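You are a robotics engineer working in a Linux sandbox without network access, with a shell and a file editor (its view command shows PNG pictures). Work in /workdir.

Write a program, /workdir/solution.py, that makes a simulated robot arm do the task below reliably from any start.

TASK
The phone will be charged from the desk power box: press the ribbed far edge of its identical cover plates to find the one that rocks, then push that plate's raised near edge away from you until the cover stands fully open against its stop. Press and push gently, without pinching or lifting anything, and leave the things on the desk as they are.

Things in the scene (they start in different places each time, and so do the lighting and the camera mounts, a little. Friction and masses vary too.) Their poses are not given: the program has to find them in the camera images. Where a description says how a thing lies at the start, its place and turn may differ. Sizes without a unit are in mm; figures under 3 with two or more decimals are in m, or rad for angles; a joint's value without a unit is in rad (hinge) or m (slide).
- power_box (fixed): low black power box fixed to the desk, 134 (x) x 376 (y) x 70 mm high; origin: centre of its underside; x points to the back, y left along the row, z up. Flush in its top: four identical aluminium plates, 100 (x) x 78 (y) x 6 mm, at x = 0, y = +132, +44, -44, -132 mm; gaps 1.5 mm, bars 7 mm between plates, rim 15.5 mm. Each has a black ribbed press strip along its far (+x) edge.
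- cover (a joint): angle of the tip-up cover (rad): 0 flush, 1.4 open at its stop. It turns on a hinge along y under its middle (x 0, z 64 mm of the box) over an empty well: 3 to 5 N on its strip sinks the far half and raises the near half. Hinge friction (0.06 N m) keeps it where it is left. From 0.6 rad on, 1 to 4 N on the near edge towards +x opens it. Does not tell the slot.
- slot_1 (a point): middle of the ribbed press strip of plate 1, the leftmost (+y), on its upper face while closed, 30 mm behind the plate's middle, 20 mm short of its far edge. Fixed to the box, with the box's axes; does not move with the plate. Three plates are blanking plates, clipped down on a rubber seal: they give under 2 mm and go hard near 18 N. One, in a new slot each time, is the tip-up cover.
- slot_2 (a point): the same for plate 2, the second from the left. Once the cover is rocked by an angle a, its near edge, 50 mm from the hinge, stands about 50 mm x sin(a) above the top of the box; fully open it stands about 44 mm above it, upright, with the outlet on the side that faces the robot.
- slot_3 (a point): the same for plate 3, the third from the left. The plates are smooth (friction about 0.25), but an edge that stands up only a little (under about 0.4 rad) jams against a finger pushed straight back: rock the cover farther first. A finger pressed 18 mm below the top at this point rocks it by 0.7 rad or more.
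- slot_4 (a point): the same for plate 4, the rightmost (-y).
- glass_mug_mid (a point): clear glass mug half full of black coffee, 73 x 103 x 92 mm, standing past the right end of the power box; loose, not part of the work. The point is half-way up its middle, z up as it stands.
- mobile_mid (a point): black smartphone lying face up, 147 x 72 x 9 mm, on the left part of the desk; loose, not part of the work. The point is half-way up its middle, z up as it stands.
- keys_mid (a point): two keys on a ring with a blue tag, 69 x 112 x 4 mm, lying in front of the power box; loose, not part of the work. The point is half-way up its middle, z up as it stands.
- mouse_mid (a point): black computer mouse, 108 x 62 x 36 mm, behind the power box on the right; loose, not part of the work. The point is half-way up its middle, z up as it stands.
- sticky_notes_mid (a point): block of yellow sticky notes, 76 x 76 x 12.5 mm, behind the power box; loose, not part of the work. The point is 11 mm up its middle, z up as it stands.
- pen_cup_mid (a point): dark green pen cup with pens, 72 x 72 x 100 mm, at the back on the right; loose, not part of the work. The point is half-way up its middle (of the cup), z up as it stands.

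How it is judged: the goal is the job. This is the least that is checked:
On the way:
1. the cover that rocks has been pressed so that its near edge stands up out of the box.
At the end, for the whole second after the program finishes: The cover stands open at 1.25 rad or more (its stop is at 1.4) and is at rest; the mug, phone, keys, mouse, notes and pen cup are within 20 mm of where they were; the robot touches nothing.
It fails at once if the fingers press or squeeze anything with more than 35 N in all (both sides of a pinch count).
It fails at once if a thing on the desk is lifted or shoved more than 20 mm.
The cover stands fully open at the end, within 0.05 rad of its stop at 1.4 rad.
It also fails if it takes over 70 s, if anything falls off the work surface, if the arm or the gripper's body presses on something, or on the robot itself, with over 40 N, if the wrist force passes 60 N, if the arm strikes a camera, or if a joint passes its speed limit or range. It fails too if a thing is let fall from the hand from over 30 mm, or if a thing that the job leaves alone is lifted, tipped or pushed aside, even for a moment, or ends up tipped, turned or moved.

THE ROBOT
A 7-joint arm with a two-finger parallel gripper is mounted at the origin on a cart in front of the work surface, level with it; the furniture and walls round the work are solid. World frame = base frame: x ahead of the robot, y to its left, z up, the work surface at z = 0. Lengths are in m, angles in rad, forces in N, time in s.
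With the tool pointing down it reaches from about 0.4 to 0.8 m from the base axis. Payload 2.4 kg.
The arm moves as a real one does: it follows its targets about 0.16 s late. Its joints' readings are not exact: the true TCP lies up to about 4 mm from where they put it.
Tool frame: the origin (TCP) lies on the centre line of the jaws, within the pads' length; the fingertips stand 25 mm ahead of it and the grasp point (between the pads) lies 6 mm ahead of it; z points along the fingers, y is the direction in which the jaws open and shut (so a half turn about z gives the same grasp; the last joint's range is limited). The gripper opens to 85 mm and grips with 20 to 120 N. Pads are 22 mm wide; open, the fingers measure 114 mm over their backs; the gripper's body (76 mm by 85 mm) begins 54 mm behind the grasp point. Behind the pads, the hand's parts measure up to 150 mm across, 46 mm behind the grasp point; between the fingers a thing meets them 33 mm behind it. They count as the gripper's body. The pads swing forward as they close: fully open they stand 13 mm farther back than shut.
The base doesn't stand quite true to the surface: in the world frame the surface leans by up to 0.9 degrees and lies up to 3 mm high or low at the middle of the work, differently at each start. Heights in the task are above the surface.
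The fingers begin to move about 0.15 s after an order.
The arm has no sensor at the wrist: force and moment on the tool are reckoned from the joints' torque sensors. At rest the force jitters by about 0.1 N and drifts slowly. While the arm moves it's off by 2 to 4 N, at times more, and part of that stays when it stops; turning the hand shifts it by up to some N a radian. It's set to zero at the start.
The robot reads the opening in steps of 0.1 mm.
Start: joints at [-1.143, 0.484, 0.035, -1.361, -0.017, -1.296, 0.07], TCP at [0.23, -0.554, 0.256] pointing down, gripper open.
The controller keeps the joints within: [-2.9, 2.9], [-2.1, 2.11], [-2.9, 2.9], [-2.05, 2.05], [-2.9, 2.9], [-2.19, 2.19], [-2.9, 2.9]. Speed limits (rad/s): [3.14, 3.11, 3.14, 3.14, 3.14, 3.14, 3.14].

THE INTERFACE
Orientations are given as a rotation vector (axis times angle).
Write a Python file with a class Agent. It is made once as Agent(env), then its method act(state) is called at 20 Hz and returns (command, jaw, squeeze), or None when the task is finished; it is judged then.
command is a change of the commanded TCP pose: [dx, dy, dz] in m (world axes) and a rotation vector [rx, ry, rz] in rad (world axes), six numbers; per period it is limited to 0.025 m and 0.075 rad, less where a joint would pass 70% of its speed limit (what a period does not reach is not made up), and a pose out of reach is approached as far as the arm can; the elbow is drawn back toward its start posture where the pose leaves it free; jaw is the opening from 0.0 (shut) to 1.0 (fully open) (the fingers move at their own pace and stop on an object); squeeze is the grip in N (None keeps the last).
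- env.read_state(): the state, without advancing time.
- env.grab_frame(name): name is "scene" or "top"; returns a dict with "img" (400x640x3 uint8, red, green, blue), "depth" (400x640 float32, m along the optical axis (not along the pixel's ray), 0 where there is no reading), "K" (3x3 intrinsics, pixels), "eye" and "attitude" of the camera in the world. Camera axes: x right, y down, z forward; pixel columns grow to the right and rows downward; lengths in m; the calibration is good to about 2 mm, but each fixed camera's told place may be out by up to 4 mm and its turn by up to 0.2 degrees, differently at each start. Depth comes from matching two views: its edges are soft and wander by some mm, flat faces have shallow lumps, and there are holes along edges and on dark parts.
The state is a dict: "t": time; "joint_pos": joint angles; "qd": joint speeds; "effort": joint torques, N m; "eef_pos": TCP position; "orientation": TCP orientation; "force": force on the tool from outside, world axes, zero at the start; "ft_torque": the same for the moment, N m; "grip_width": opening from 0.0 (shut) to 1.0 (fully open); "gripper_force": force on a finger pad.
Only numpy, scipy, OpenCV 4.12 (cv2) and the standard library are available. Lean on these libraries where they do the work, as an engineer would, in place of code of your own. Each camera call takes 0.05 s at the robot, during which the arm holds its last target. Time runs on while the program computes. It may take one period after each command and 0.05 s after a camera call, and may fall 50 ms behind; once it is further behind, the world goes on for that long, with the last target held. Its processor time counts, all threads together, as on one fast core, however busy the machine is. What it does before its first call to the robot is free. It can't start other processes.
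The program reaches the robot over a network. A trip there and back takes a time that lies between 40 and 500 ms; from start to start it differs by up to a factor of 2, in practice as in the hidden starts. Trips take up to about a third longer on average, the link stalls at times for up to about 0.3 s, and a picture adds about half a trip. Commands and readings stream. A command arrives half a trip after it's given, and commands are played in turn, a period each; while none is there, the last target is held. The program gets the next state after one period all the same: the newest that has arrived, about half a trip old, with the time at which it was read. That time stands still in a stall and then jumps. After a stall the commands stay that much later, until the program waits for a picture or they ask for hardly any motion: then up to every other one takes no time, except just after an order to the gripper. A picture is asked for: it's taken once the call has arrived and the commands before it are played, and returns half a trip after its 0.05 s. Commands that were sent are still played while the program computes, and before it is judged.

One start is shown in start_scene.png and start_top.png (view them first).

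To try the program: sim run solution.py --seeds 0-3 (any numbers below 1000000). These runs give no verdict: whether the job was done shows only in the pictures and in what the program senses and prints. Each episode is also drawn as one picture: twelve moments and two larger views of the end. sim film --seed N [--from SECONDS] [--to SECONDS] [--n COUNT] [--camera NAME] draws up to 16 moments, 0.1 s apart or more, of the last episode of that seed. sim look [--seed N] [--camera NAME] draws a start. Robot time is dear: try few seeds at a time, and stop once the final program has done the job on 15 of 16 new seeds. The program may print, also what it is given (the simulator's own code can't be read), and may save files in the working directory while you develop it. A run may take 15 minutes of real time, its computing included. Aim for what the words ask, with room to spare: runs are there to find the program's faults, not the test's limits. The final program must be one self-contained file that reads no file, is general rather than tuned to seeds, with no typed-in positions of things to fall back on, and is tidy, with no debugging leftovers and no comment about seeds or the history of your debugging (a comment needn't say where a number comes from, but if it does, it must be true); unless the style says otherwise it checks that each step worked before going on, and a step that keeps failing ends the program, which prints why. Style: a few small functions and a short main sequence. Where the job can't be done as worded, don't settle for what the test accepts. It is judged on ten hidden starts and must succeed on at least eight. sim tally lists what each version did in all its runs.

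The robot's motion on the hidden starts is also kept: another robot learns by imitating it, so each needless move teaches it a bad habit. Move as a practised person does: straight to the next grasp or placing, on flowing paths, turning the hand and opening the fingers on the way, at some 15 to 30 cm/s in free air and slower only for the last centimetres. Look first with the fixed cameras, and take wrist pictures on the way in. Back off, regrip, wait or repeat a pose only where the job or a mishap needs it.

View /workdir/start_scene.png

View /workdir/start_top.png

```bash
cd /workdir; ls -la; sim --help; sim run --help; sim look --help; sim film --help; python -V; nproc
```

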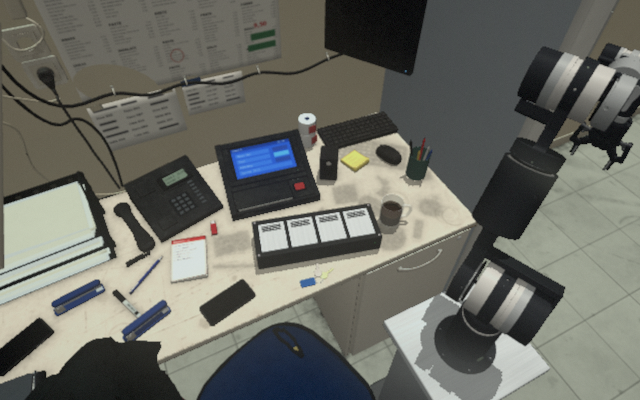

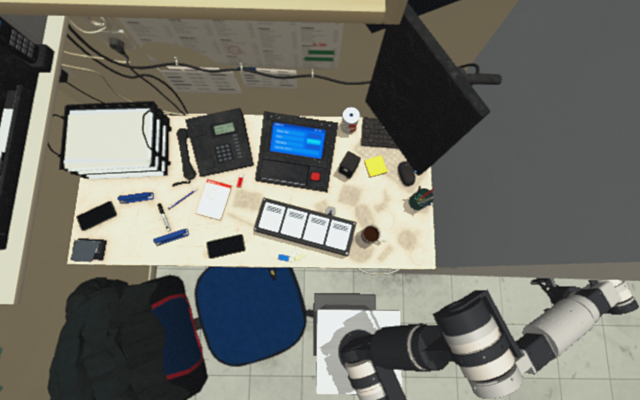

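```text
total 736
drwxr-xr-x  3 agent agent   4096 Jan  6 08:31 .
drwxr-xr-x 23 root  root    4096 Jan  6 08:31 ..
drwxr-xr-x  2 agent agent   4096 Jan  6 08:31 pics
-rw-r--r--  1 agent agent 387570 Jan  1  1970 start_scene.png
-rw-r--r--  1 agent agent 351317 Jan  1  1970 start_top.png
usage: sim [-h] {run,look,film,tally} ...

positional arguments:
  {run,look,film,tally}

options:
  -h, --help            show this help message and exit
usage: sim run [-h] [--seeds SEEDS] [--film] program

positional arguments:
  program

options:
  -h, --help     show this help message and exit
  --seeds SEEDS
  --film
usage: sim look [-h] [--seed SEED] [--camera CAMERA]

options:
  -h, --help       show this help message and exit
  --seed SEED
  --camera CAMERA
usage: sim film [-h] [--seed SEED] [--from START] [--to STOP] [--n N]
                [--camera CAMERA]

options:
  -h, --help       show this help message and exit
  --seed SEED
  --from START
  --to STOP
  --n N
  --camera CAMERA
Python 3.13.15
4
```

```bash
cd /workdir; mkdir -p data; cat > grab.py <<'E'
import numpy as np, pickle, time, os
class Agent:
    def __init__(s, env):
        s.env=env
        st=env.read_state(); print(st)
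        d={'st':st}
        for n in ('top','scene'):
            d[n]=env.grab_frame(n); print(n, env.read_state()['t'])
        d['top2']=env.grab_frame('top')
        print({k:(v if np.size(v)<10 else np.shape(v)) for k,v in d['top'].items()})
        print({k:(v if np.size(v)<10 else np.shape(v)) for k,v in d['scene'].items()})
        pickle.dump(d,open('data/f%d.pkl'%time.time_ns(),'wb'))
    def act(s,state):
        print(state['t'])
        return None
E
sim run grab.py --seeds 0-5; ls data pics
```

```text
seed 0: ran (1.98 s)
  peaks (forces smoothed over 0.04 s; joint_speed as a share of its limit): {'wrist_N': 0.02, 'joint_speed': 0.0}
  printed:
    {'t': 0.0, 'joint_pos': array([-1.14329603,  0.48451581,  0.03538313, -1.361864  , -0.01700898,
           -1.29652236,  0.07011189]), 'qd': array([-2.33565312e-03, -8.46252854e-04, -2.05344206e-03,  9.10874407e-05,
            1.34167219e-03,  4.05467700e-03,  1.68437166e-04]), 'effort': array([-1.62651810e-01, -3.89813745e+01, -1.59035819e+00,  1.42832580e+01,
           -6.27909278e-01,  1.35218329e-02,  1.22478585e-02]), 'eef_pos': array([ 0.2301388 , -0.55370703,  0.25590569]), 'orientation': array([-2.61271960e+00,  1.74342892e+00,  1.29632574e-03]), 'force': array([0., 0., 0.]), 'ft_torque': array([-0.0031141 , -0.00201431, -0.0046841 ]), 'gripper_force': 0.0, 'grip_width': 0.9998360655737705}
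    top 0.1667
    scene 0.4
    {'img': (400, 640, 3), 'depth': (400, 640), 'K': array([[343.54424191,   0.        , 322.6044402 ],
           [  0.        , 343.54424191, 204.45797899],
           [  0.        ,   0.        ,   1.        ]]), 'eye': array([0.31920604, 0.15954432, 1.36716856]), 'attitude': array([-2.12845222,  2.12103823, -0.18444067])}
    {'img': (400, 640, 3), 'depth': (400, 640), 'K': array([[427.24177183,   0.        , 321.89896445],
           [  0.        , 427.24177183, 196.91412026],
           [  0.        ,   0.        ,   1.        ]]), 'eye': array([-0.23289613,  0.5370231 ,  1.11273754]), 'attitude': array([-1.32751013,  2.30720046, -0.80444448])}
    0.625
seed 1: ran (2.01 s)
  peaks (forces smoothed over 0.04 s; joint_speed as a share of its limit): {'wrist_N': 0.02, 'joint_speed': 0.0}
  printed:
    {'t': 0.0, 'joint_pos': array([-1.14332549,  0.48452275,  0.03536224, -1.36187077, -0.01701177,
           -1.29649812,  0.07009656]), 'qd': array([-0.0020797 , -0.00017542,  0.00254824,  0.00223354,  0.0012431 ,
            0.00175443,  0.00113658]), 'effort': array([ 3.80023759e-01, -3.90783487e+01, -1.36304344e+00,  1.42778953e+01,
           -5.84804316e-01,  1.16375344e-02,  1.19958123e-02]), 'eef_pos': array([ 0.23011283, -0.55372096,  0.25589994]), 'orientation': array([-2.61270486e+00,  1.74347906e+00,  1.29184588e-03]), 'force': array([0., 0., 0.]), 'ft_torque': array([ 0.00462232, -0.01057565,  0.00312891]), 'gripper_force': 0.0, 'grip_width': 0.9998360655737705}
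    top 0.175
    scene 0.4083
    {'img': (400, 640, 3), 'depth': (400, 640), 'K': array([[343.54424191,   0.        , 322.6044402 ],
           [  0.        , 343.54424191, 204.45797899],
           [  0.        ,   0.        ,   1.        ]]), 'eye': array([0.33802618, 0.16063191, 1.36396182]), 'attitude': array([-2.1307857 ,  2.17091696, -0.16159842])}
    {'img': (400, 640, 3), 'depth': (400, 640), 'K': array([[427.24177183,   0.        , 321.89896445],
           [  0.        , 427.24177183, 196.91412026],
           [  0.        ,   0.        ,   1.        ]]), 'eye': array([-0.20402047,  0.56501561,  1.12010176]), 'attitude': array([-1.3938493 ,  2.2756291 , -0.81551723])}
    0.65
seed 2: ran (2.08 s)
  peaks (forces smoothed over 0.04 s; joint_speed as a share of its limit): {'wrist_N': 0.02, 'joint_speed': 0.0}
  printed:
    {'t': 0.0, 'joint_pos': array([-1.14326918,  0.48551969,  0.03537982, -1.36186128, -0.01701428,
           -1.29649516,  0.07010164]), 'qd': array([ 0.00145162,  0.00082999,  0.00124375, -0.00144442,  0.00082162,
            0.00045873,  0.00010423]), 'effort': array([-2.89286847e-01, -3.48463101e+01, -1.65896827e+00,  1.42753549e+01,
           -6.31444777e-01,  1.35265539e-02, -2.05165826e-03]), 'eef_pos': array([ 0.23014965, -0.55369913,  0.25530551]), 'orientation': array([-2.61232711e+00,  1.74309995e+00,  2.60042555e-03]), 'force': array([0., 0., 0.]), 'ft_torque': array([ 0.00116411,  0.00607326, -0.00330772]), 'gripper_force': 0.0, 'grip_width': 0.9998360655737705}
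    top 0.1917
    scene 0.45
    {'img': (400, 640, 3), 'depth': (400, 640), 'K': array([[343.54424191,   0.        , 322.6044402 ],
           [  0.        , 343.54424191, 204.45797899],
           [  0.        ,   0.        ,   1.        ]]), 'eye': array([0.30195748, 0.13850508, 1.38676778]), 'attitude': array([-2.0898445 ,  2.15409531, -0.17148846])}
    {'img': (400, 640, 3), 'depth': (400, 640), 'K': array([[427.24177183,   0.        , 321.89896445],
           [  0.        , 427.24177183, 196.91412026],
           [  0.        ,   0.        ,   1.        ]]), 'eye': array([-0.24016178,  0.53275384,  1.1185386 ]), 'attitude': array([-1.37464898,  2.27776676, -0.81087255])}
    0.7167
seed 3: ran (2.12 s)
  peaks (forces smoothed over 0.04 s; joint_speed as a share of its limit): {'wrist_N': 0.04, 'joint_speed': 0.0}
  printed:
    {'t': 0.0, 'joint_pos': array([-1.14326026,  0.48452169,  0.03537923, -1.36186212, -0.01699333,
           -1.29649778,  0.0701043 ]), 'qd': array([ 0.00015263,  0.001273  , -0.00052113, -0.00094704, -0.00017156,
           -0.00134433,  0.00018571]), 'effort': array([-7.48983998e-01, -3.93069201e+01, -1.81505561e+00,  1.42091622e+01,
           -6.47499835e-01, -1.14262966e-03,  1.47446549e-02]), 'eef_pos': array([ 0.23016385, -0.55370421,  0.25590237]), 'orientation': array([-2.61274943e+00,  1.74338156e+00,  1.25788881e-03]), 'force': array([0., 0., 0.]), 'ft_torque': array([-0.00307635, -0.00427668, -0.00653979]), 'gripper_force': 0.0, 'grip_width': 0.9998360655737705}
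    top 0.2
    scene 0.4667
    {'img': (400, 640, 3), 'depth': (400, 640), 'K': array([[343.54424191,   0.        , 322.6044402 ],
           [  0.        , 343.54424191, 204.45797899],
           [  0.        ,   0.        ,   1.        ]]), 'eye': array([0.30054603, 0.14643202, 1.37755741]), 'attitude': array([-2.11056584,  2.13867021, -0.17860068])}
    {'img': (400, 640, 3), 'depth': (400, 640), 'K': array([[427.24177183,   0.        , 321.89896445],
           [  0.        , 427.24177183, 196.91412026],
           [  0.        ,   0.        ,   1.        ]]), 'eye': array([-0.24490977,  0.55079625,  1.10904013]), 'attitude': array([-1.4099215 ,  2.24636311, -0.82875385])}
    0.7417
seed 4: ran (1.91 s)
  peaks (forces smoothed over 0.04 s; joint_speed as a share of its limit): {'wrist_N': 0.02, 'joint_speed': 0.0}
  printed:
    {'t': 0.0, 'joint_pos': array([-1.14331846,  0.48452422,  0.03536742, -1.36104901, -0.01700916,
           -1.2964999 ,  0.07008722]), 'qd': array([-0.00066415, -0.00099818, -0.00092652,  0.00049096,  0.00074467,
            0.00017441,  0.00023933]), 'effort': array([ 3.12946943e-01, -3.92164206e+01, -1.42962036e+00,  1.66351957e+01,
           -6.03801886e-01,  1.89338052e-02, -5.24253281e-03]), 'eef_pos': array([ 0.23026025, -0.55401402,  0.25622028]), 'orientation': array([-2.61304779e+00,  1.74369512e+00,  1.74781117e-04]), 'force': array([0., 0., 0.]), 'ft_torque': array([ 0.01214713, -0.00872457,  0.01304462]), 'gripper_force': 0.0, 'grip_width': 0.9998360655737705}
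    top 0.15
    scene 0.3583
    {'img': (400, 640, 3), 'depth': (400, 640), 'K': array([[343.54424191,   0.        , 322.6044402 ],
           [  0.        , 343.54424191, 204.45797899],
           [  0.        ,   0.        ,   1.        ]]), 'eye': array([0.33487356, 0.16161132, 1.3637669 ]), 'attitude': array([-2.10242747,  2.16778737, -0.19468206])}
    {'img': (400, 640, 3), 'depth': (400, 640), 'K': array([[427.24177183,   0.        , 321.89896445],
           [  0.        , 427.24177183, 196.91412026],
           [  0.        ,   0.        ,   1.        ]]), 'eye': array([-0.21159206,  0.5700327 ,  1.13964032]), 'attitude': array([-1.38616156,  2.29565688, -0.82224941])}
    0.5583
seed 5: ran (1.93 s)
  peaks (forces smoothed over 0.04 s; joint_speed as a share of its limit): {'wrist_N': 0.02, 'joint_speed': 0.0}
  printed:
    {'t': 0.0, 'joint_pos': array([-1.14327868,  0.48550793,  0.03537385, -1.36187509, -0.01700317,
           -1.29651877,  0.07008496]), 'qd': array([-0.00116316, -0.00221745,  0.00095834, -0.00106329,  0.0008861 ,
           -0.0015689 , -0.00123955]), 'effort': array([-2.43547331e-01, -3.47430241e+01, -1.60908496e+00,  1.42780445e+01,
           -6.37859945e-01,  1.82842492e-02,  1.76033007e-02]), 'eef_pos': array([ 0.23013862, -0.5536897 ,  0.25530695]), 'orientation': array([-2.61231021,  1.74309035,  0.00262963]), 'force': array([0., 0., 0.]), 'ft_torque': array([-0.00102657,  0.00274781,  0.00440476]), 'gripper_force': 0.0, 'grip_width': 0.9998360655737705}
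    top 0.1583
    scene 0.375
    {'img': (400, 640, 3), 'depth': (400, 640), 'K': array([[343.54424191,   0.        , 322.6044402 ],
           [  0.        , 343.54424191, 204.45797899],
           [  0.        ,   0.        ,   1.        ]]), 'eye': array([0.29706066, 0.14066753, 1.38749186]), 'attitude': array([-2.09847777,  2.13964232, -0.18653709])}
    {'img': (400, 640, 3), 'depth': (400, 640), 'K': array([[427.24177183,   0.        , 321.89896445],
           [  0.        , 427.24177183, 196.91412026],
           [  0.        ,   0.        ,   1.        ]]), 'eye': array([-0.22692999,  0.55837475,  1.11337419]), 'attitude': array([-1.35535651,  2.26140604, -0.82639258])}
    0.5833
6 run
data:
f1799224375054392208.pkl
f1799224375059897907.pkl
f1799224375104171192.pkl
f1799224375150240431.pkl
f1799224381215571979.pkl
f1799224381286490625.pkl

pics:
```

```bash
cd /workdir; cat > viz.py <<'E'
import numpy as np, pickle, glob, cv2
from scipy.spatial.transform import Rotation as R
def cloud(f):
    v,u=np.mgrid[:400,:640]; K=f['K']; d=f['depth']
    p=np.stack([(u-K[0,2])/K[0,0]*d,(v-K[1,2])/K[1,1]*d,d],-1)
    return p@R.from_rotvec(f['attitude']).as_matrix().T+f['eye']
def ortho(f,z,x0=.9,y0=.5,res=.002,h=300,w=500):
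    i,j=np.mgrid[:h,:w]; P=np.stack([x0-i*res,y0-j*res,np.full(i.shape,z)],-1)
    c=(P-f['eye'])@R.from_rotvec(f['attitude']).as_matrix(); uv=c@f['K'].T; uv=(uv[...,:2]/uv[...,2:]).astype('f4')
    return cv2.remap(f['img'],uv[...,0],uv[...,1],cv2.INTER_CUBIC), cv2.remap(cloud(f)[...,2].astype('f4')*(f['depth']>0)-(f['depth']==0),uv[...,0],uv[...,1],cv2.INTER_NEAREST)
if __name__=='__main__':
    rows=[]
    for fn in sorted(glob.glob('data/f*.pkl')):
        d=pickle.load(open(fn,'rb')); r=[]
        for n in('top','scene'):
            im,z=ortho(d[n],.07); r+=[im[...,::-1],cv2.applyColorMap(np.clip((z+.02)/.15*255,0,255).astype('u1'),cv2.COLORMAP_JET)]
        rows.append(np.hstack(r))
    cv2.imwrite('o.png',np.vstack(rows))
E
python viz.py
```

View /workdir/o.png

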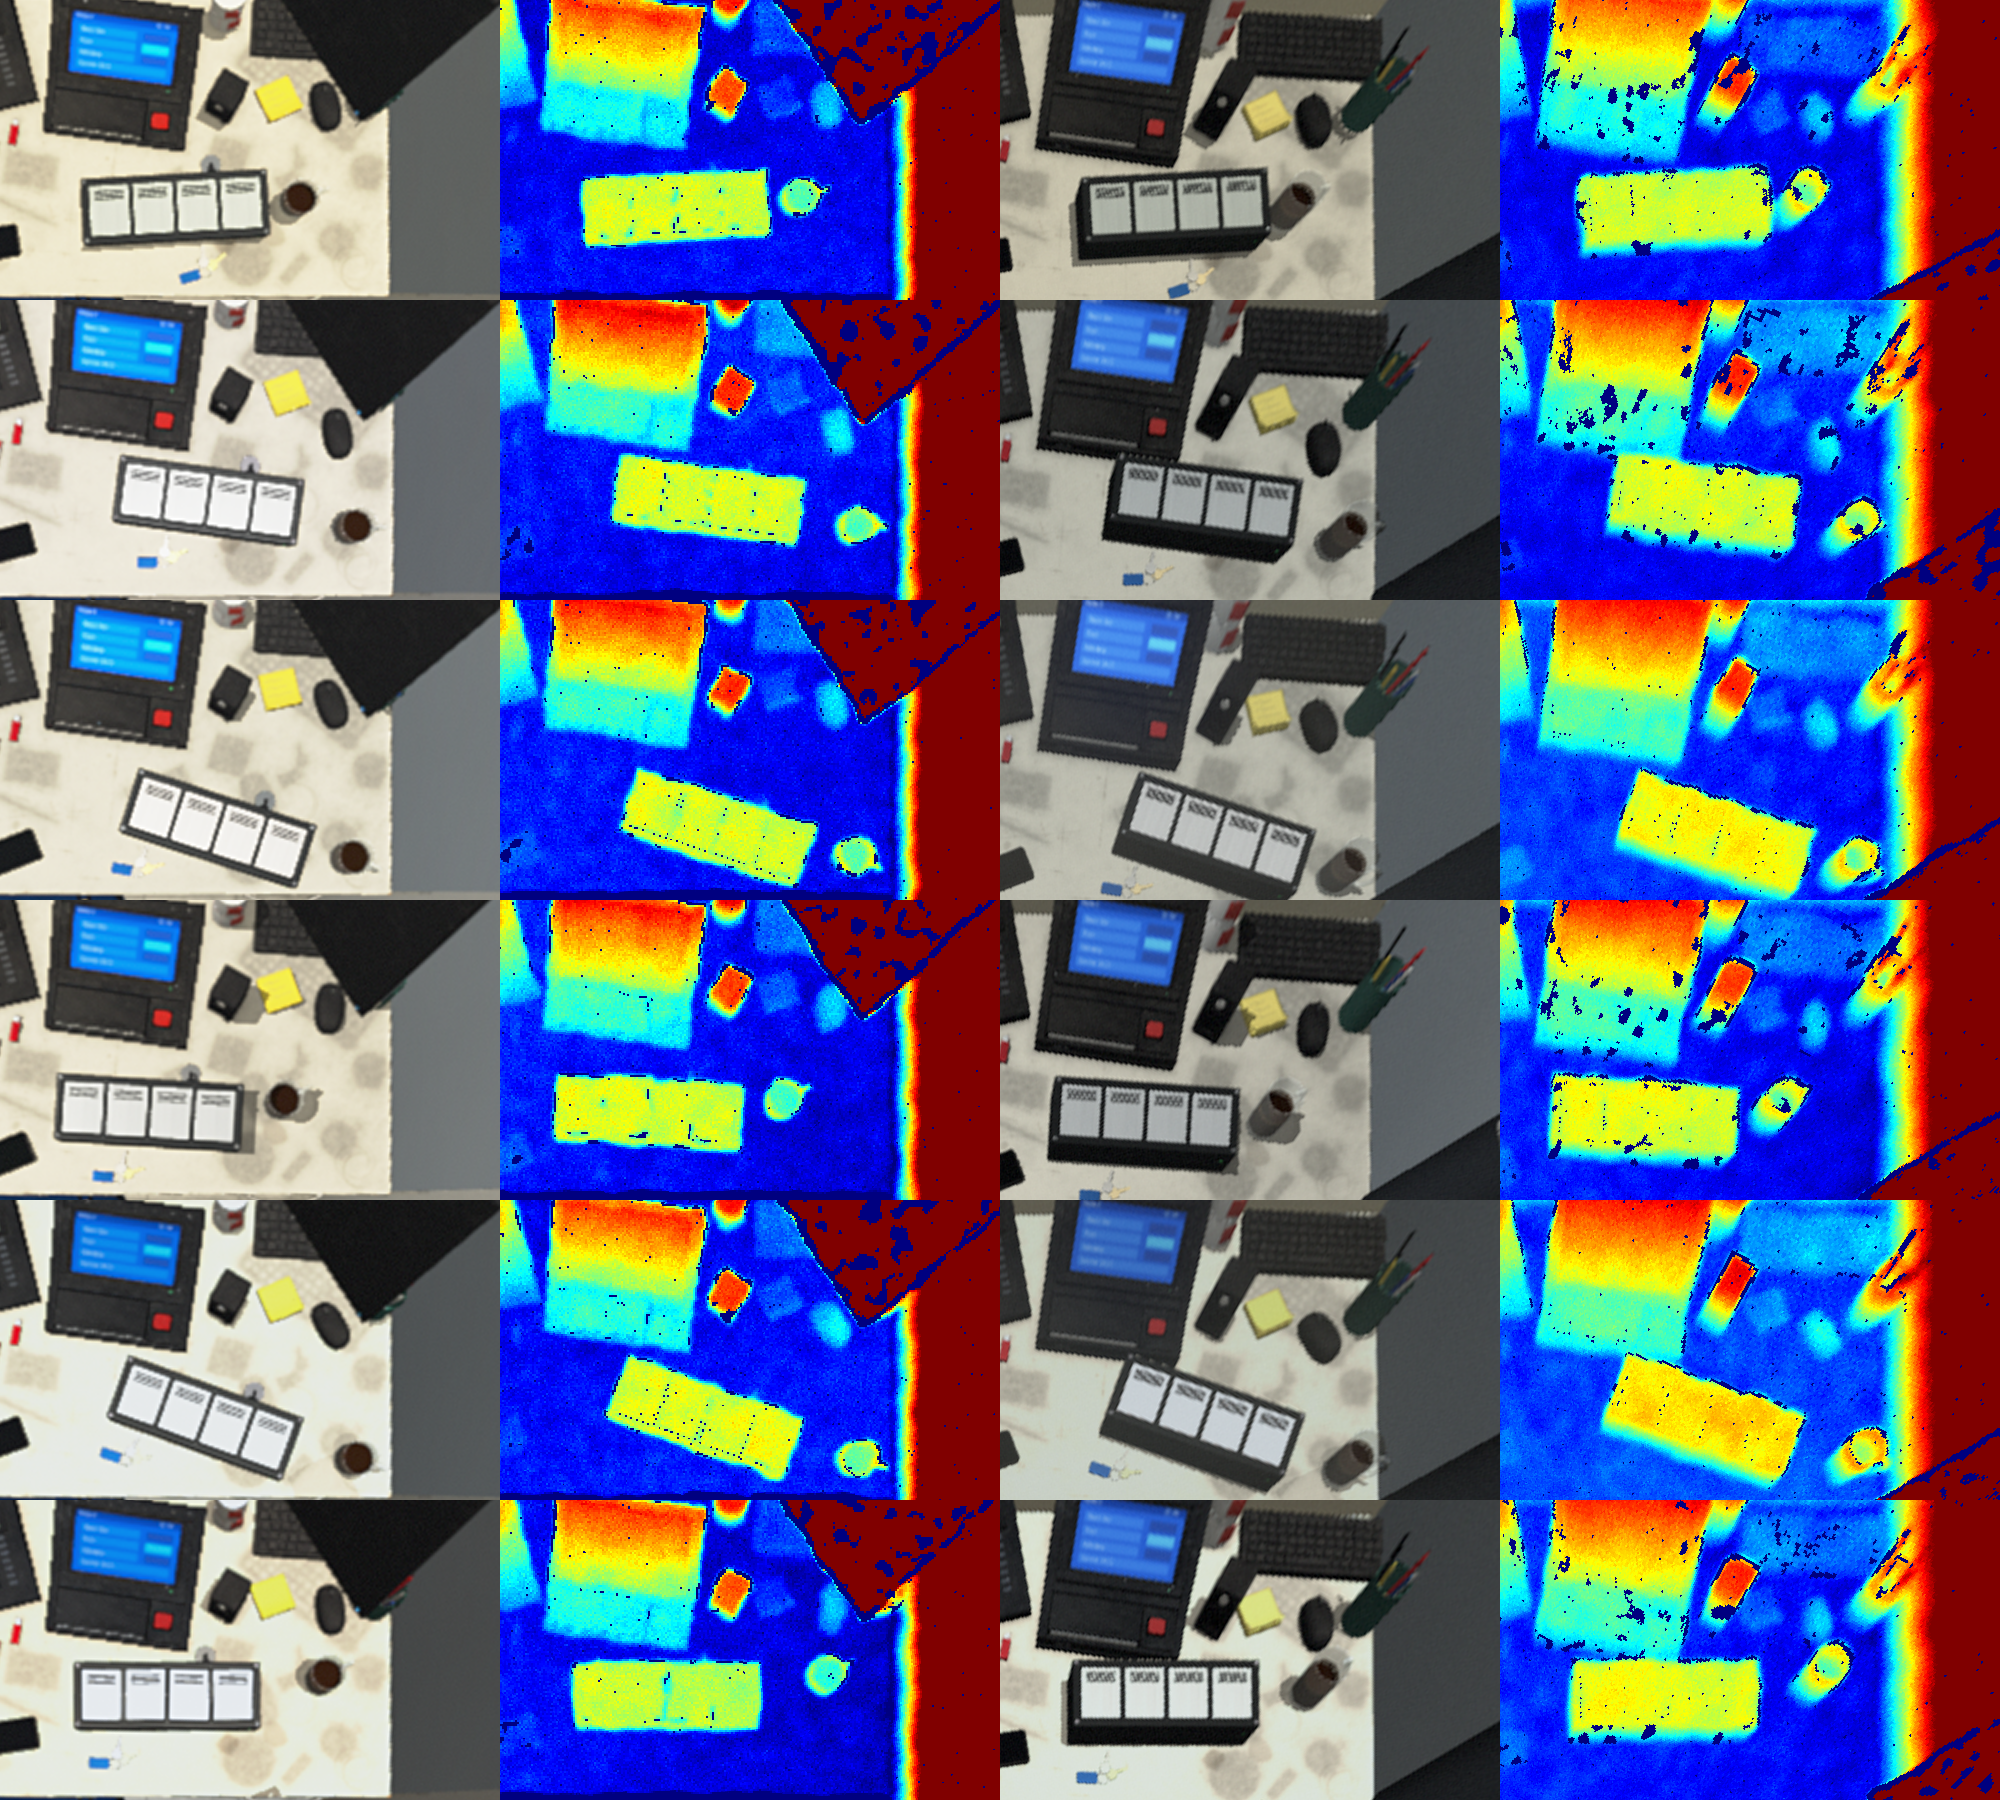

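```bash
cd /workdir; cat > viz2.py <<'E'
from viz import *
fns=sorted(glob.glob('data/f*.pkl'))
rows=[]
for fn in (fns[0],fns[3]):
    d=pickle.load(open(fn,'rb'))
    P=np.vstack([cloud(d[n])[d[n]['depth']>0] for n in('top','scene')]); C=np.vstack([d[n]['img'][d[n]['depth']>0] for n in('top','scene')])
    m=P[:,2]>-.05; P=P[m];C=C[m]
    o=np.argsort(P[:,2]);P=P[o];C=C[o]
    i=((1.1-P[:,0])/.002).astype(int); j=((.7-P[:,1])/.002).astype(int); m=(i>=0)&(i<700)&(j>=0)&(j<800)
    H=np.zeros((700,800,3),'u1'); col=cv2.applyColorMap(np.clip(P[:,2]/.9*255,0,255).astype('u1')[:,None],cv2.COLORMAP_JET)[:,0]
    H[i[m],j[m]]=col[m]
    H=cv2.dilate(H,np.ones((2,2)))
    for x in np.arange(-.2,1.1,.1): cv2.line(H,(0,int((1.1-x)/.002)),(800,int((1.1-x)/.002)),(90,90,90)); cv2.putText(H,'%.1f'%x,(0,int((1.1-x)/.002)),0,.4,(255,255,255))
    for y in np.arange(-.8,.7,.1): cv2.line(H,(int((.7-y)/.002),0),(int((.7-y)/.002),700),(90,90,90)); cv2.putText(H,'%.1f'%y,(int((.7-y)/.002),690),0,.4,(255,255,255))
    S=np.zeros((700,800,3),'u1'); m=(P[:,1]<0)&(P[:,1]>-.9); i=((1.2-P[:,2])/.002).astype(int); j=((P[:,0]+.3)/.002).astype(int); m&=(i>=0)&(i<700)&(j>=0)&(j<800)
    col=cv2.applyColorMap(np.clip(-P[:,1]/.9*255,0,255).astype('u1')[:,None],cv2.COLORMAP_JET)[:,0]; S[i[m],j[m]]=col[m]
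    for x in np.arange(-.2,1.2,.1): cv2.line(S,(int((x+.3)/.002),0),(int((x+.3)/.002),700),(90,90,90)); cv2.putText(S,'%.1f'%x,(int((x+.3)/.002),690),0,.4,(255,255,255))
    for z in np.arange(0,1.2,.1): cv2.line(S,(0,int((1.2-z)/.002)),(800,int((1.2-z)/.002)),(90,90,90)); cv2.putText(S,'%.1f'%z,(0,int((1.2-z)/.002)),0,.4,(255,255,255))
    rows.append(np.hstack([H,S]))
cv2.imwrite('o.png',np.vstack(rows))
d=pickle.load(open(fns[0],'rb'))
cv2.imwrite('o2.png',np.vstack([cv2.resize(d[n]['img'][...,::-1],None,fx=2.2,fy=2.2,interpolation=cv2.INTER_CUBIC) for n in('top','scene')]))
E
python viz2.py; sim look --seed 0 --camera wrist; sim look --seed 0 --camera foo
```

View /workdir/o.png

View /workdir/o2.png

```text
refused: cameras: scene, top
refused: cameras: scene, top
```

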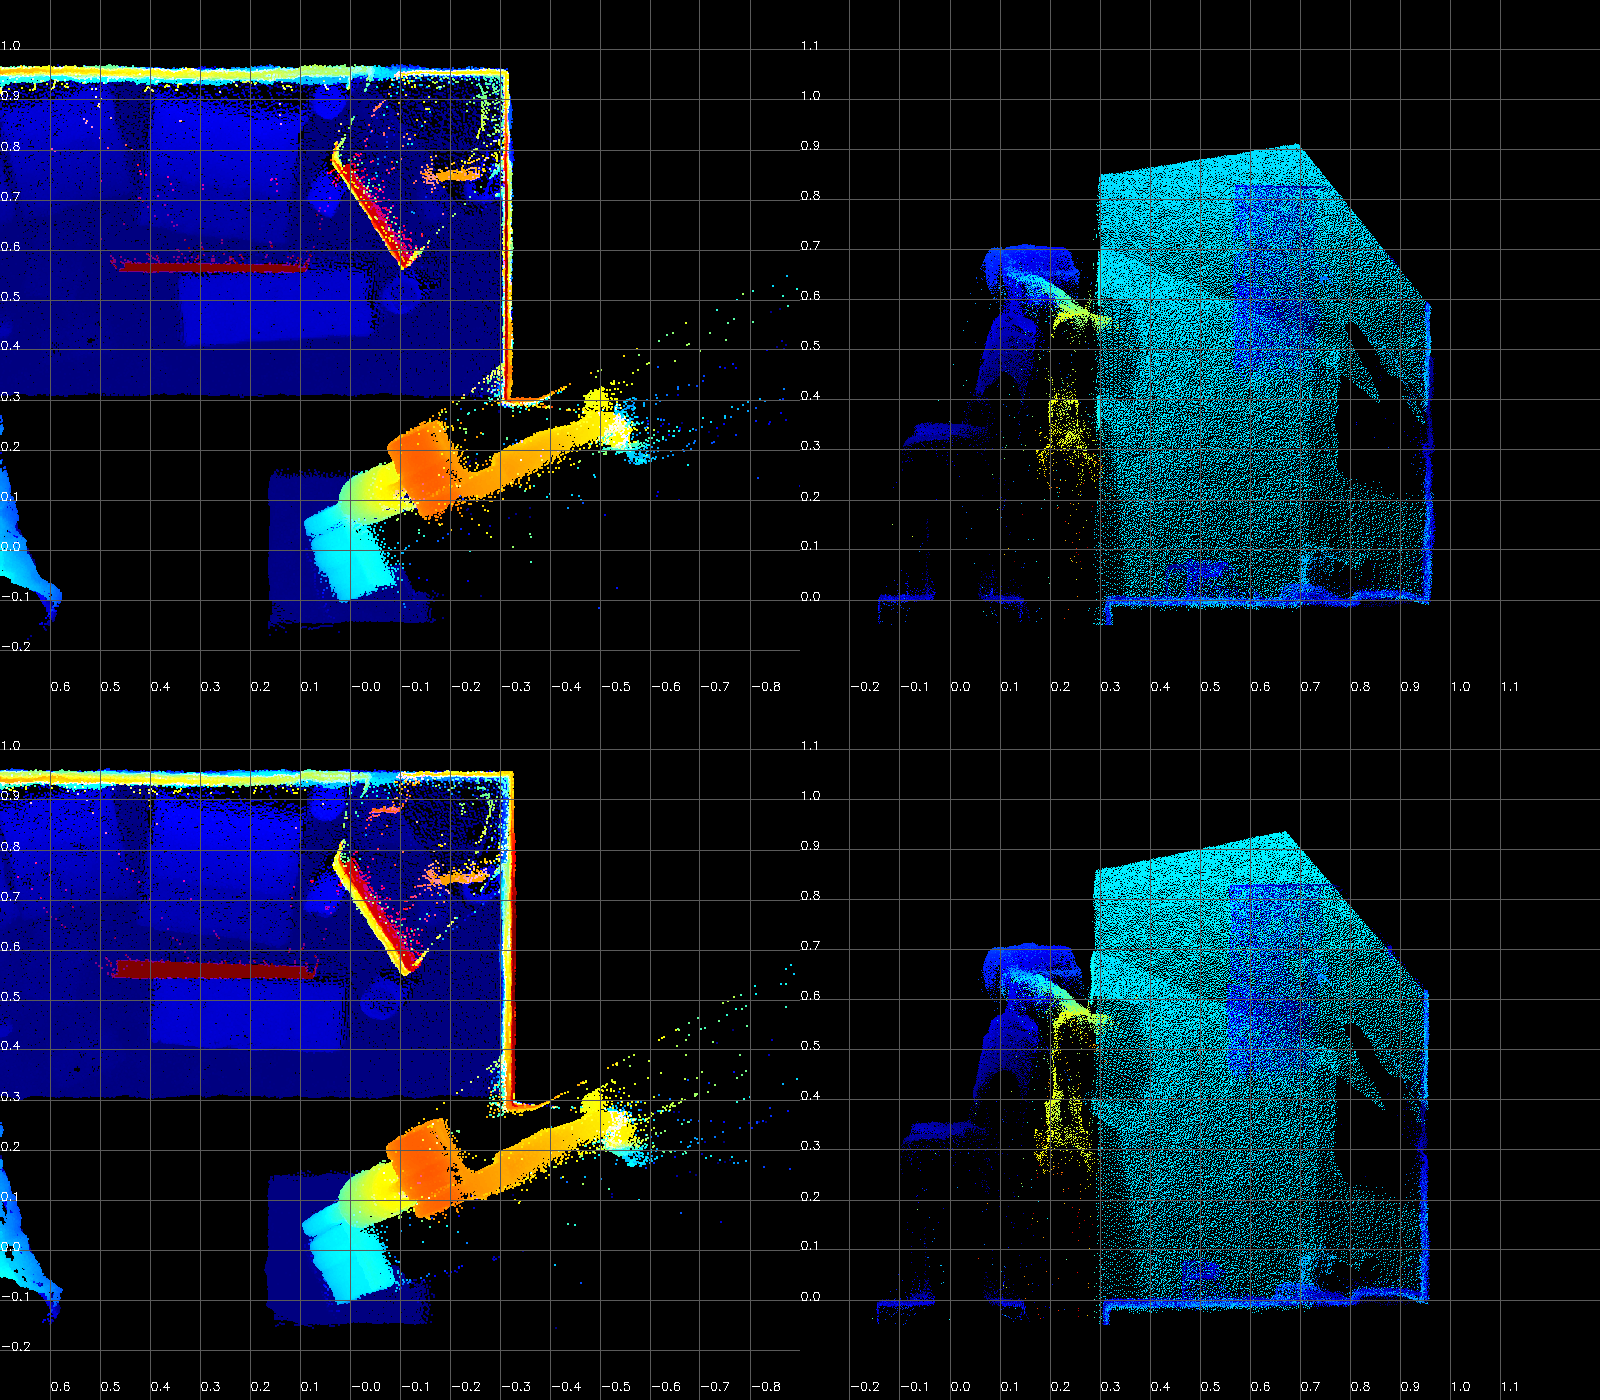

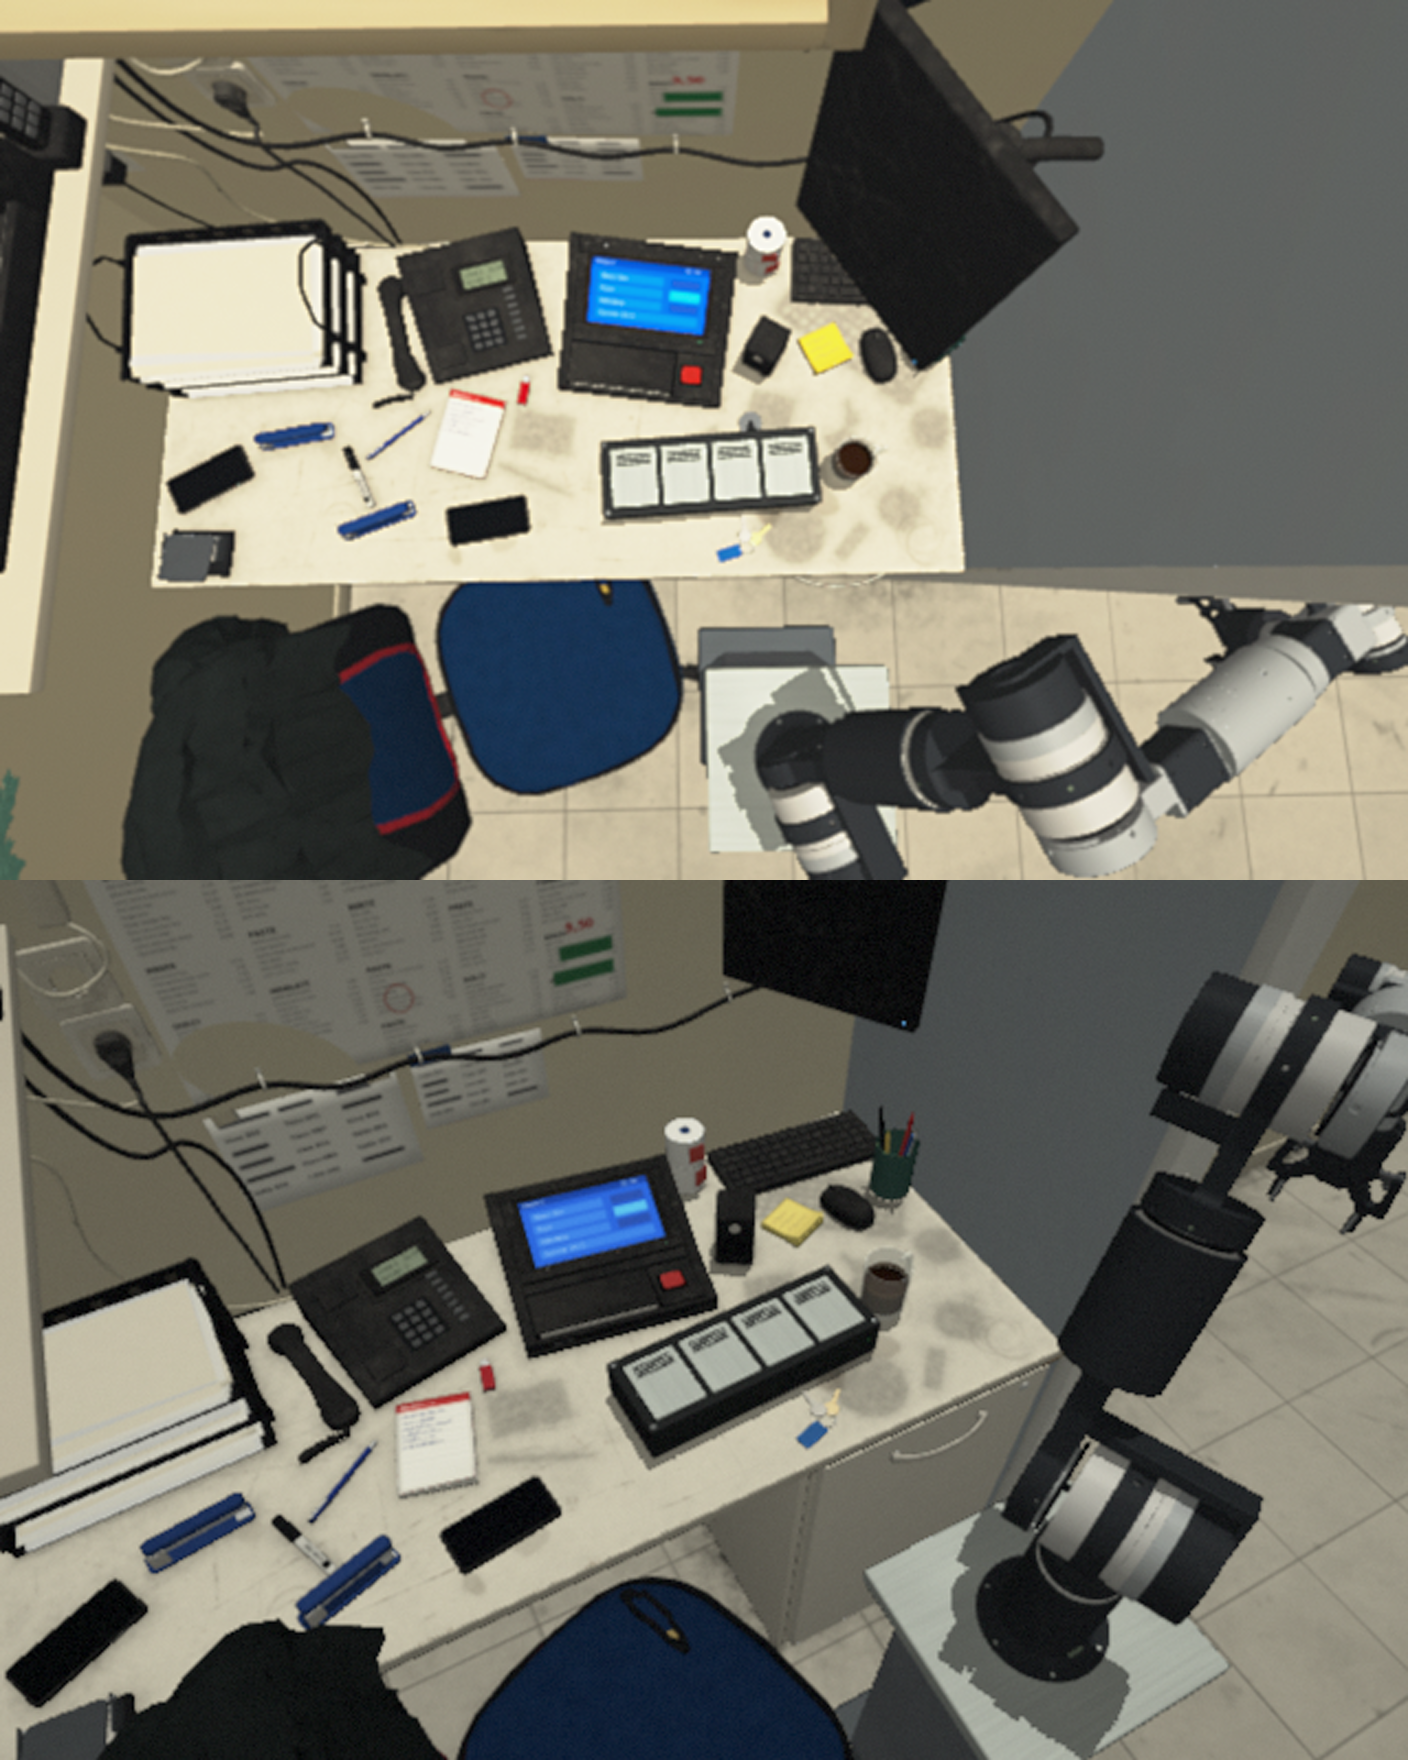

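```bash
cd /workdir; cat > perc.py <<'E'
import cv2, numpy as np
from scipy.optimize import least_squares
from scipy.spatial.transform import Rotation
from scipy.special import expit
from scipy.ndimage import map_coordinates
BOX_SIZE=np.array([.134,.376]); BOX_HEIGHT=.07
PLATE_HALF=np.array([.05,.039]); PLATE_Y=np.array([-.132,-.044,.044,.132])
def cloud(frame):
    v,u=np.nonzero(frame["depth"])
    rays=np.c_[u,v,np.ones(len(u))]@np.linalg.inv(frame["K"]).T
    return Rotation.from_rotvec(frame["attitude"]).apply(rays*frame["depth"][v,u,None])+frame["eye"]
def desk_plane(p):
    p=p[(p[:,0]>.33)&(p[:,0]<.8)&(abs(p[:,1]-.15)<.42)&(abs(p[:,2])<.025)][::5]
    A=np.c_[p[:,:2],np.ones(len(p))]
    return least_squares(lambda c:A@c-p[:,2],np.zeros(3),jac=lambda c:A,loss='cauchy',f_scale=.002).x
def rough(p,plane):
    h=p[:,2]-p[:,:2]@plane[:2]-plane[2]
    p=p[(abs(h-BOX_HEIGHT)<.012)&(p[:,0]>.25)&(p[:,0]<.9)&(abs(p[:,1])<.7)]
    cell=.005; lo=p[:,:2].min(0)-.02
    ij=((p[:,:2]-lo)/cell).astype(int); m=np.zeros(ij.max(0)[::-1]+5,'u1'); m[ij[:,1],ij[:,0]]=1
    m=cv2.morphologyEx(m,cv2.MORPH_CLOSE,np.ones((3,3))); m=cv2.morphologyEx(m,cv2.MORPH_OPEN,cv2.getStructuringElement(cv2.MORPH_ELLIPSE,(15,15)))
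    best=[]
    for c in cv2.findContours(m,cv2.RETR_EXTERNAL,cv2.CHAIN_APPROX_SIMPLE)[0]:
        mid,size,ang=cv2.minAreaRect(c)
        if size[0]>size[1]: size,ang=size[::-1],ang+90
        best.append((abs(np.array(size)*cell-BOX_SIZE).max(),*((np.array(mid)+.5)*cell+lo),np.radians((ang+90)%180-90)))
    return min(best)
def refine(frame,plane,pose):
    g=cv2.GaussianBlur(cv2.cvtColor(frame['img'],cv2.COLOR_RGB2GRAY).astype('f4'),(0,0),.7)
    x,y=(a.ravel() for a in np.mgrid[-.06:.0601:.003,-.18:.1801:.003])
    keep=~((abs(x-.03)<.016)&(abs(y[:,None]-PLATE_Y).min(1)<.034)); x,y=x[keep],y[keep]
    t=expit((PLATE_HALF[0]-abs(x))/.002)*expit((PLATE_HALF[1]-abs(y[:,None]-PLATE_Y))/.002).sum(1)
    t=(t-t.mean())/t.std()
    Rm=Rotation.from_rotvec(frame['attitude']).as_matrix()
    def res(q):
        c,s=np.cos(q[2]),np.sin(q[2]); X=q[0]+c*x-s*y; Y=q[1]+s*x+c*y
        P=np.c_[X,Y,plane[0]*X+plane[1]*Y+plane[2]+BOX_HEIGHT]
        uv=(P-frame['eye'])@Rm@frame['K'].T
        v=map_coordinates(g,[uv[:,1]/uv[:,2],uv[:,0]/uv[:,2]],order=1,output=float)
        return (v-v.mean())/v.std()-t
    r=least_squares(res,pose,x_scale=[.01,.01,.05])
    return r.x,1-np.mean(r.fun**2)/2
if __name__=='__main__':
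    import glob,pickle,time
    np.set_printoptions(precision=4,suppress=True)
    for fn in sorted(glob.glob('data/f*.pkl')):
        d=pickle.load(open(fn,'rb'))
        for n in('top','top2','scene'):
            t0=time.time();p=cloud(d[n]); pl=desk_plane(p); r=rough(p,pl); q,sc=refine(d[n],pl,r[1:])
            l=(p[:,:2]-q[:2])@np.array([[np.cos(q[2]),-np.sin(q[2])],[np.sin(q[2]),np.cos(q[2])]]); m=(abs(l)<BOX_SIZE/2-.02).all(1)&(abs(p[:,2]-.07)<.03)
            print(n.ljust(6),pl,np.array(r),q,round(sc,3),'top z %.4f  direct %.4f'%(pl@[*q[:2],1]+.07,np.median(p[m,2])),'%.2fs'%(time.time()-t0))
        print()
E
OMP_NUM_THREADS=1 python perc.py
```

```text
top    [-0.0122  0.0014  0.004 ] [0.0049 0.4872 0.1494 0.0571] [0.4879 0.15   0.0535] 0.991 top z 0.0683  direct 0.0676 0.07s
top2   [-0.0108  0.0021  0.0033] [0.0084 0.4868 0.1515 0.0651] [0.4879 0.15   0.0535] 0.991 top z 0.0684  direct 0.0674 0.05s
scene  [-0.0059  0.0022  0.0011] [0.0116 0.4946 0.1466 0.0576] [0.4916 0.1477 0.0551] 0.996 top z 0.0685  direct 0.0672 0.04s

top    [ 0.0196  0.003  -0.0105] [ 0.0039  0.5021  0.0817 -0.1158] [ 0.5013  0.084  -0.135 ] 0.992 top z 0.0696  direct 0.0684 0.03s
top2   [ 0.0187  0.0024 -0.01  ] [ 0.0022  0.5014  0.0847 -0.1297] [ 0.5013  0.084  -0.1351] 0.992 top z 0.0695  direct 0.0679 0.05s
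scene  [ 0.0204  0.0008 -0.0112] [ 0.0124  0.5038  0.0869 -0.1419] [ 0.5024  0.088  -0.1359] 0.996 top z 0.0691  direct 0.0683 0.04s

top    [-0.0012  0.0112 -0.0012] [ 0.0029  0.444   0.0661 -0.3218] [ 0.4453  0.0649 -0.3126] 0.987 top z 0.0690  direct 0.0679 0.05s
top2   [-0.0001  0.0102 -0.0015] [ 0.0013  0.444   0.063  -0.3393] [ 0.4453  0.0649 -0.3127] 0.987 top z 0.0691  direct 0.0687 0.04s
scene  [-0.0005  0.0111  0.0041] [ 0.0097  0.4358  0.0655 -0.2942] [ 0.4337  0.0668 -0.3131] 0.995 top z 0.0747  direct 0.0736 0.04s

top    [ 0.0101  0.0147 -0.0082] [ 0.004   0.4787  0.2032 -0.0599] [ 0.4778  0.2032 -0.0591] 0.99 top z 0.0696  direct 0.0685 0.03s
top2   [ 0.0093  0.0138 -0.008 ] [ 0.0046  0.4778  0.2024 -0.0605] [ 0.4778  0.2032 -0.0593] 0.99 top z 0.0692  direct 0.0683 0.03s
scene  [ 0.0048  0.015  -0.0044] [ 0.008   0.4745  0.2073 -0.0476] [ 0.4697  0.2094 -0.0581] 0.993 top z 0.0710  direct 0.0699 0.04s

top    [-0.0077 -0.0015  0.005 ] [ 0.0024  0.4655  0.0913 -0.329 ] [ 0.4662  0.0904 -0.3464] 0.995 top z 0.0713  direct 0.0696 0.04s
top2   [-0.0093 -0.0025  0.0062] [ 0.0037  0.4649  0.0918 -0.3416] [ 0.4662  0.0905 -0.3466] 0.995 top z 0.0717  direct 0.0701 0.03s
scene  [-0.0092 -0.0012  0.0142] [ 0.0077  0.4678  0.0912 -0.3456] [ 0.4652  0.0931 -0.3384] 0.995 top z 0.0798  direct 0.0784 0.03s

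top    [ 0.0003  0.0144 -0.0064] [0.004  0.5108 0.1678 0.    ] [0.5122 0.1663 0.003 ] 0.992 top z 0.0662  direct 0.0643 0.03s
top2   [ 0.0014  0.0139 -0.0069] [0.001  0.5128 0.1699 0.    ] [0.5122 0.1663 0.0029] 0.992 top z 0.0662  direct 0.0645 0.03s
scene  [ 0.0065  0.0123 -0.0032] [0.001  0.5177 0.1657 0.    ] [0.5135 0.1688 0.0062] 0.996 top z 0.0722  direct 0.0710 0.04s
```

```bash
cd /workdir; cat > exp1.py <<'E'
E
sed '/^if __name__/,$d' perc.py > exp1.py; cat >> exp1.py <<'E'
import pickle,time
from scipy.interpolate import CubicSpline
class Agent:
    def __init__(s,env):
        s.env=env; s.st=env.read_state(); s.log=[]; s.fr=[]
        s.cmd=s.st['eef_pos'].copy(); s.R=Rotation.from_rotvec(s.st['orientation']); s.g=s.main(); s.tag=''
    def act(s,st):
        s.st=st
        r=next(s.g,None); s.log.append((s.tag,s.cmd.copy(),st))
        if r is None: pickle.dump((s.log,s.fr,s.o,s.B),open('data/exp1.pkl','wb'))
        return r
    def step(s,p,R=None):
        R=s.R if R is None else R
        c=np.r_[p-s.cmd,(R*s.R.inv()).as_rotvec()]; s.cmd=np.array(p); s.R=R
        return c,0.,20.
    def path(s,pts,v,R=None):
        pts=np.vstack([s.cmd,pts]); d=np.r_[0,np.cumsum(np.linalg.norm(np.diff(pts,axis=0),axis=1))]
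        sp=CubicSpline(d,pts,bc_type='natural'); n=int(d[-1]/v/.05*1.5)+2; R0=s.R; rv=np.zeros(3) if R is None else (R*R0.inv()).as_rotvec()
        for k in range(1,n+1):
            u=k/n; u=u*u*(3-2*u); yield s.step(sp(u*d[-1]),Rotation.from_rotvec(rv*u)*R0)
    def wait(s,n):
        for _ in range(n): yield s.step(s.cmd)
    def snap(s):
        s.fr.append((s.st,s.env.grab_frame('top'),s.env.grab_frame('scene')))
    def main(s):
        Q=[]
        for n in('top','scene'):
            f=s.env.grab_frame(n);p=cloud(f);pl=desk_plane(p);q,sc=refine(f,pl,rough(p,pl)[1:]);Q.append(np.r_[q,pl])
        q=np.mean(Q,0); print(Q)
        s.o=np.r_[q[:2],q[3:]@[*q[:2],1]+.07]; z=np.r_[-q[3:5],1];z/=np.linalg.norm(z); y=np.cross(z,[np.cos(q[2]),np.sin(q[2]),0]);y/=np.linalg.norm(y)
        s.B=np.c_[np.cross(y,z),y,z]; W=lambda x,y,z:s.o+s.B@[x,y,z+.025]
        Rt=Rotation.from_matrix(s.B@np.diag([1,-1,-1]))
        pol=lambda r,a,z:[r*np.cos(a),r*np.sin(a),z]
        s.tag='transit'
        yield from s.path([pol(.45,-1.25,.31),pol(.32,-1.1,.37),pol(.3,-.8,.38),pol(.32,-.45,.36),W(0,-.132,.12),W(.03,-.132,.03)],.17,Rt)
        yield from s.wait(10); s.snap()
        for y in PLATE_Y:
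            s.tag='hop'; yield from s.path([W(.03,y,.015)],.1); yield from s.wait(8)
            f0=s.st['force'].copy(); s.tag='press'; z=.015
            while z>-.02 and (s.st['force']-f0)[2]<9:
                z-=.0004; yield s.step(W(.03,y,z))
            s.tag='hold'; yield from s.wait(12)
            print(y,z,s.st['force']-f0,s.B.T@(s.st['eef_pos']-W(0,0,0)))
            if z<=-.02: s.snap(); break
            s.tag='up'; yield from s.path([W(.03,y,.015)],.1)
        s.tag='over'; yield from s.path([W(.03,y,.06)],.1); yield from s.wait(5); s.snap()
        yield from s.path([W(-.07,y,.06)],.1); yield from s.path([W(-.07,y,.02)],.1); yield from s.wait(8)
        f0=s.st['force'].copy(); s.tag='push'; x=-.07
        while x<0 and (s.st['force']-f0)@s.B[:,0]>-9:
            x+=.0006; yield s.step(W(x,y,.02))
        s.tag='hold'; yield from s.wait(12); print(x,s.st['force']-f0,s.B.T@(s.st['eef_pos']-W(0,0,0)))
        s.tag='back'; yield from s.path([W(-.06,y,.03),W(-.08,y,.08)],.1); yield from s.wait(8); s.snap()
E
sim run exp1.py --seeds 0; ls pics
```

```text
seed 0: ran (33.95 s)
  peaks (forces smoothed over 0.04 s; joint_speed as a share of its limit): {'wrist_N': 22.51, 'joint_speed': 0.27}
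  printed:
    [array([ 0.44526776,  0.06487455, -0.31261875, -0.00122696,  0.01116185,
           -0.00116372]), array([ 0.43367254,  0.06682705, -0.31312404, -0.00046803,  0.01112388,
            0.00413389])]
    -0.132 -0.003399999999999992 [-3.13806211  1.73432442 20.83244445] [ 0.03067373 -0.13219793 -0.00148523]
    -0.044 -0.020199999999999992 [ 2.66785763 -2.38037618  1.44837293] [ 0.03014518 -0.04430262 -0.0198467 ]
    -0.0099999999999998 [-20.33902834   8.72874575   9.99351989] [-0.01618138 -0.04440876  0.01923089]
seed 0 drawn, picture: /workdir/pics/film_7_0.png
1 run
film_7_0.png
```

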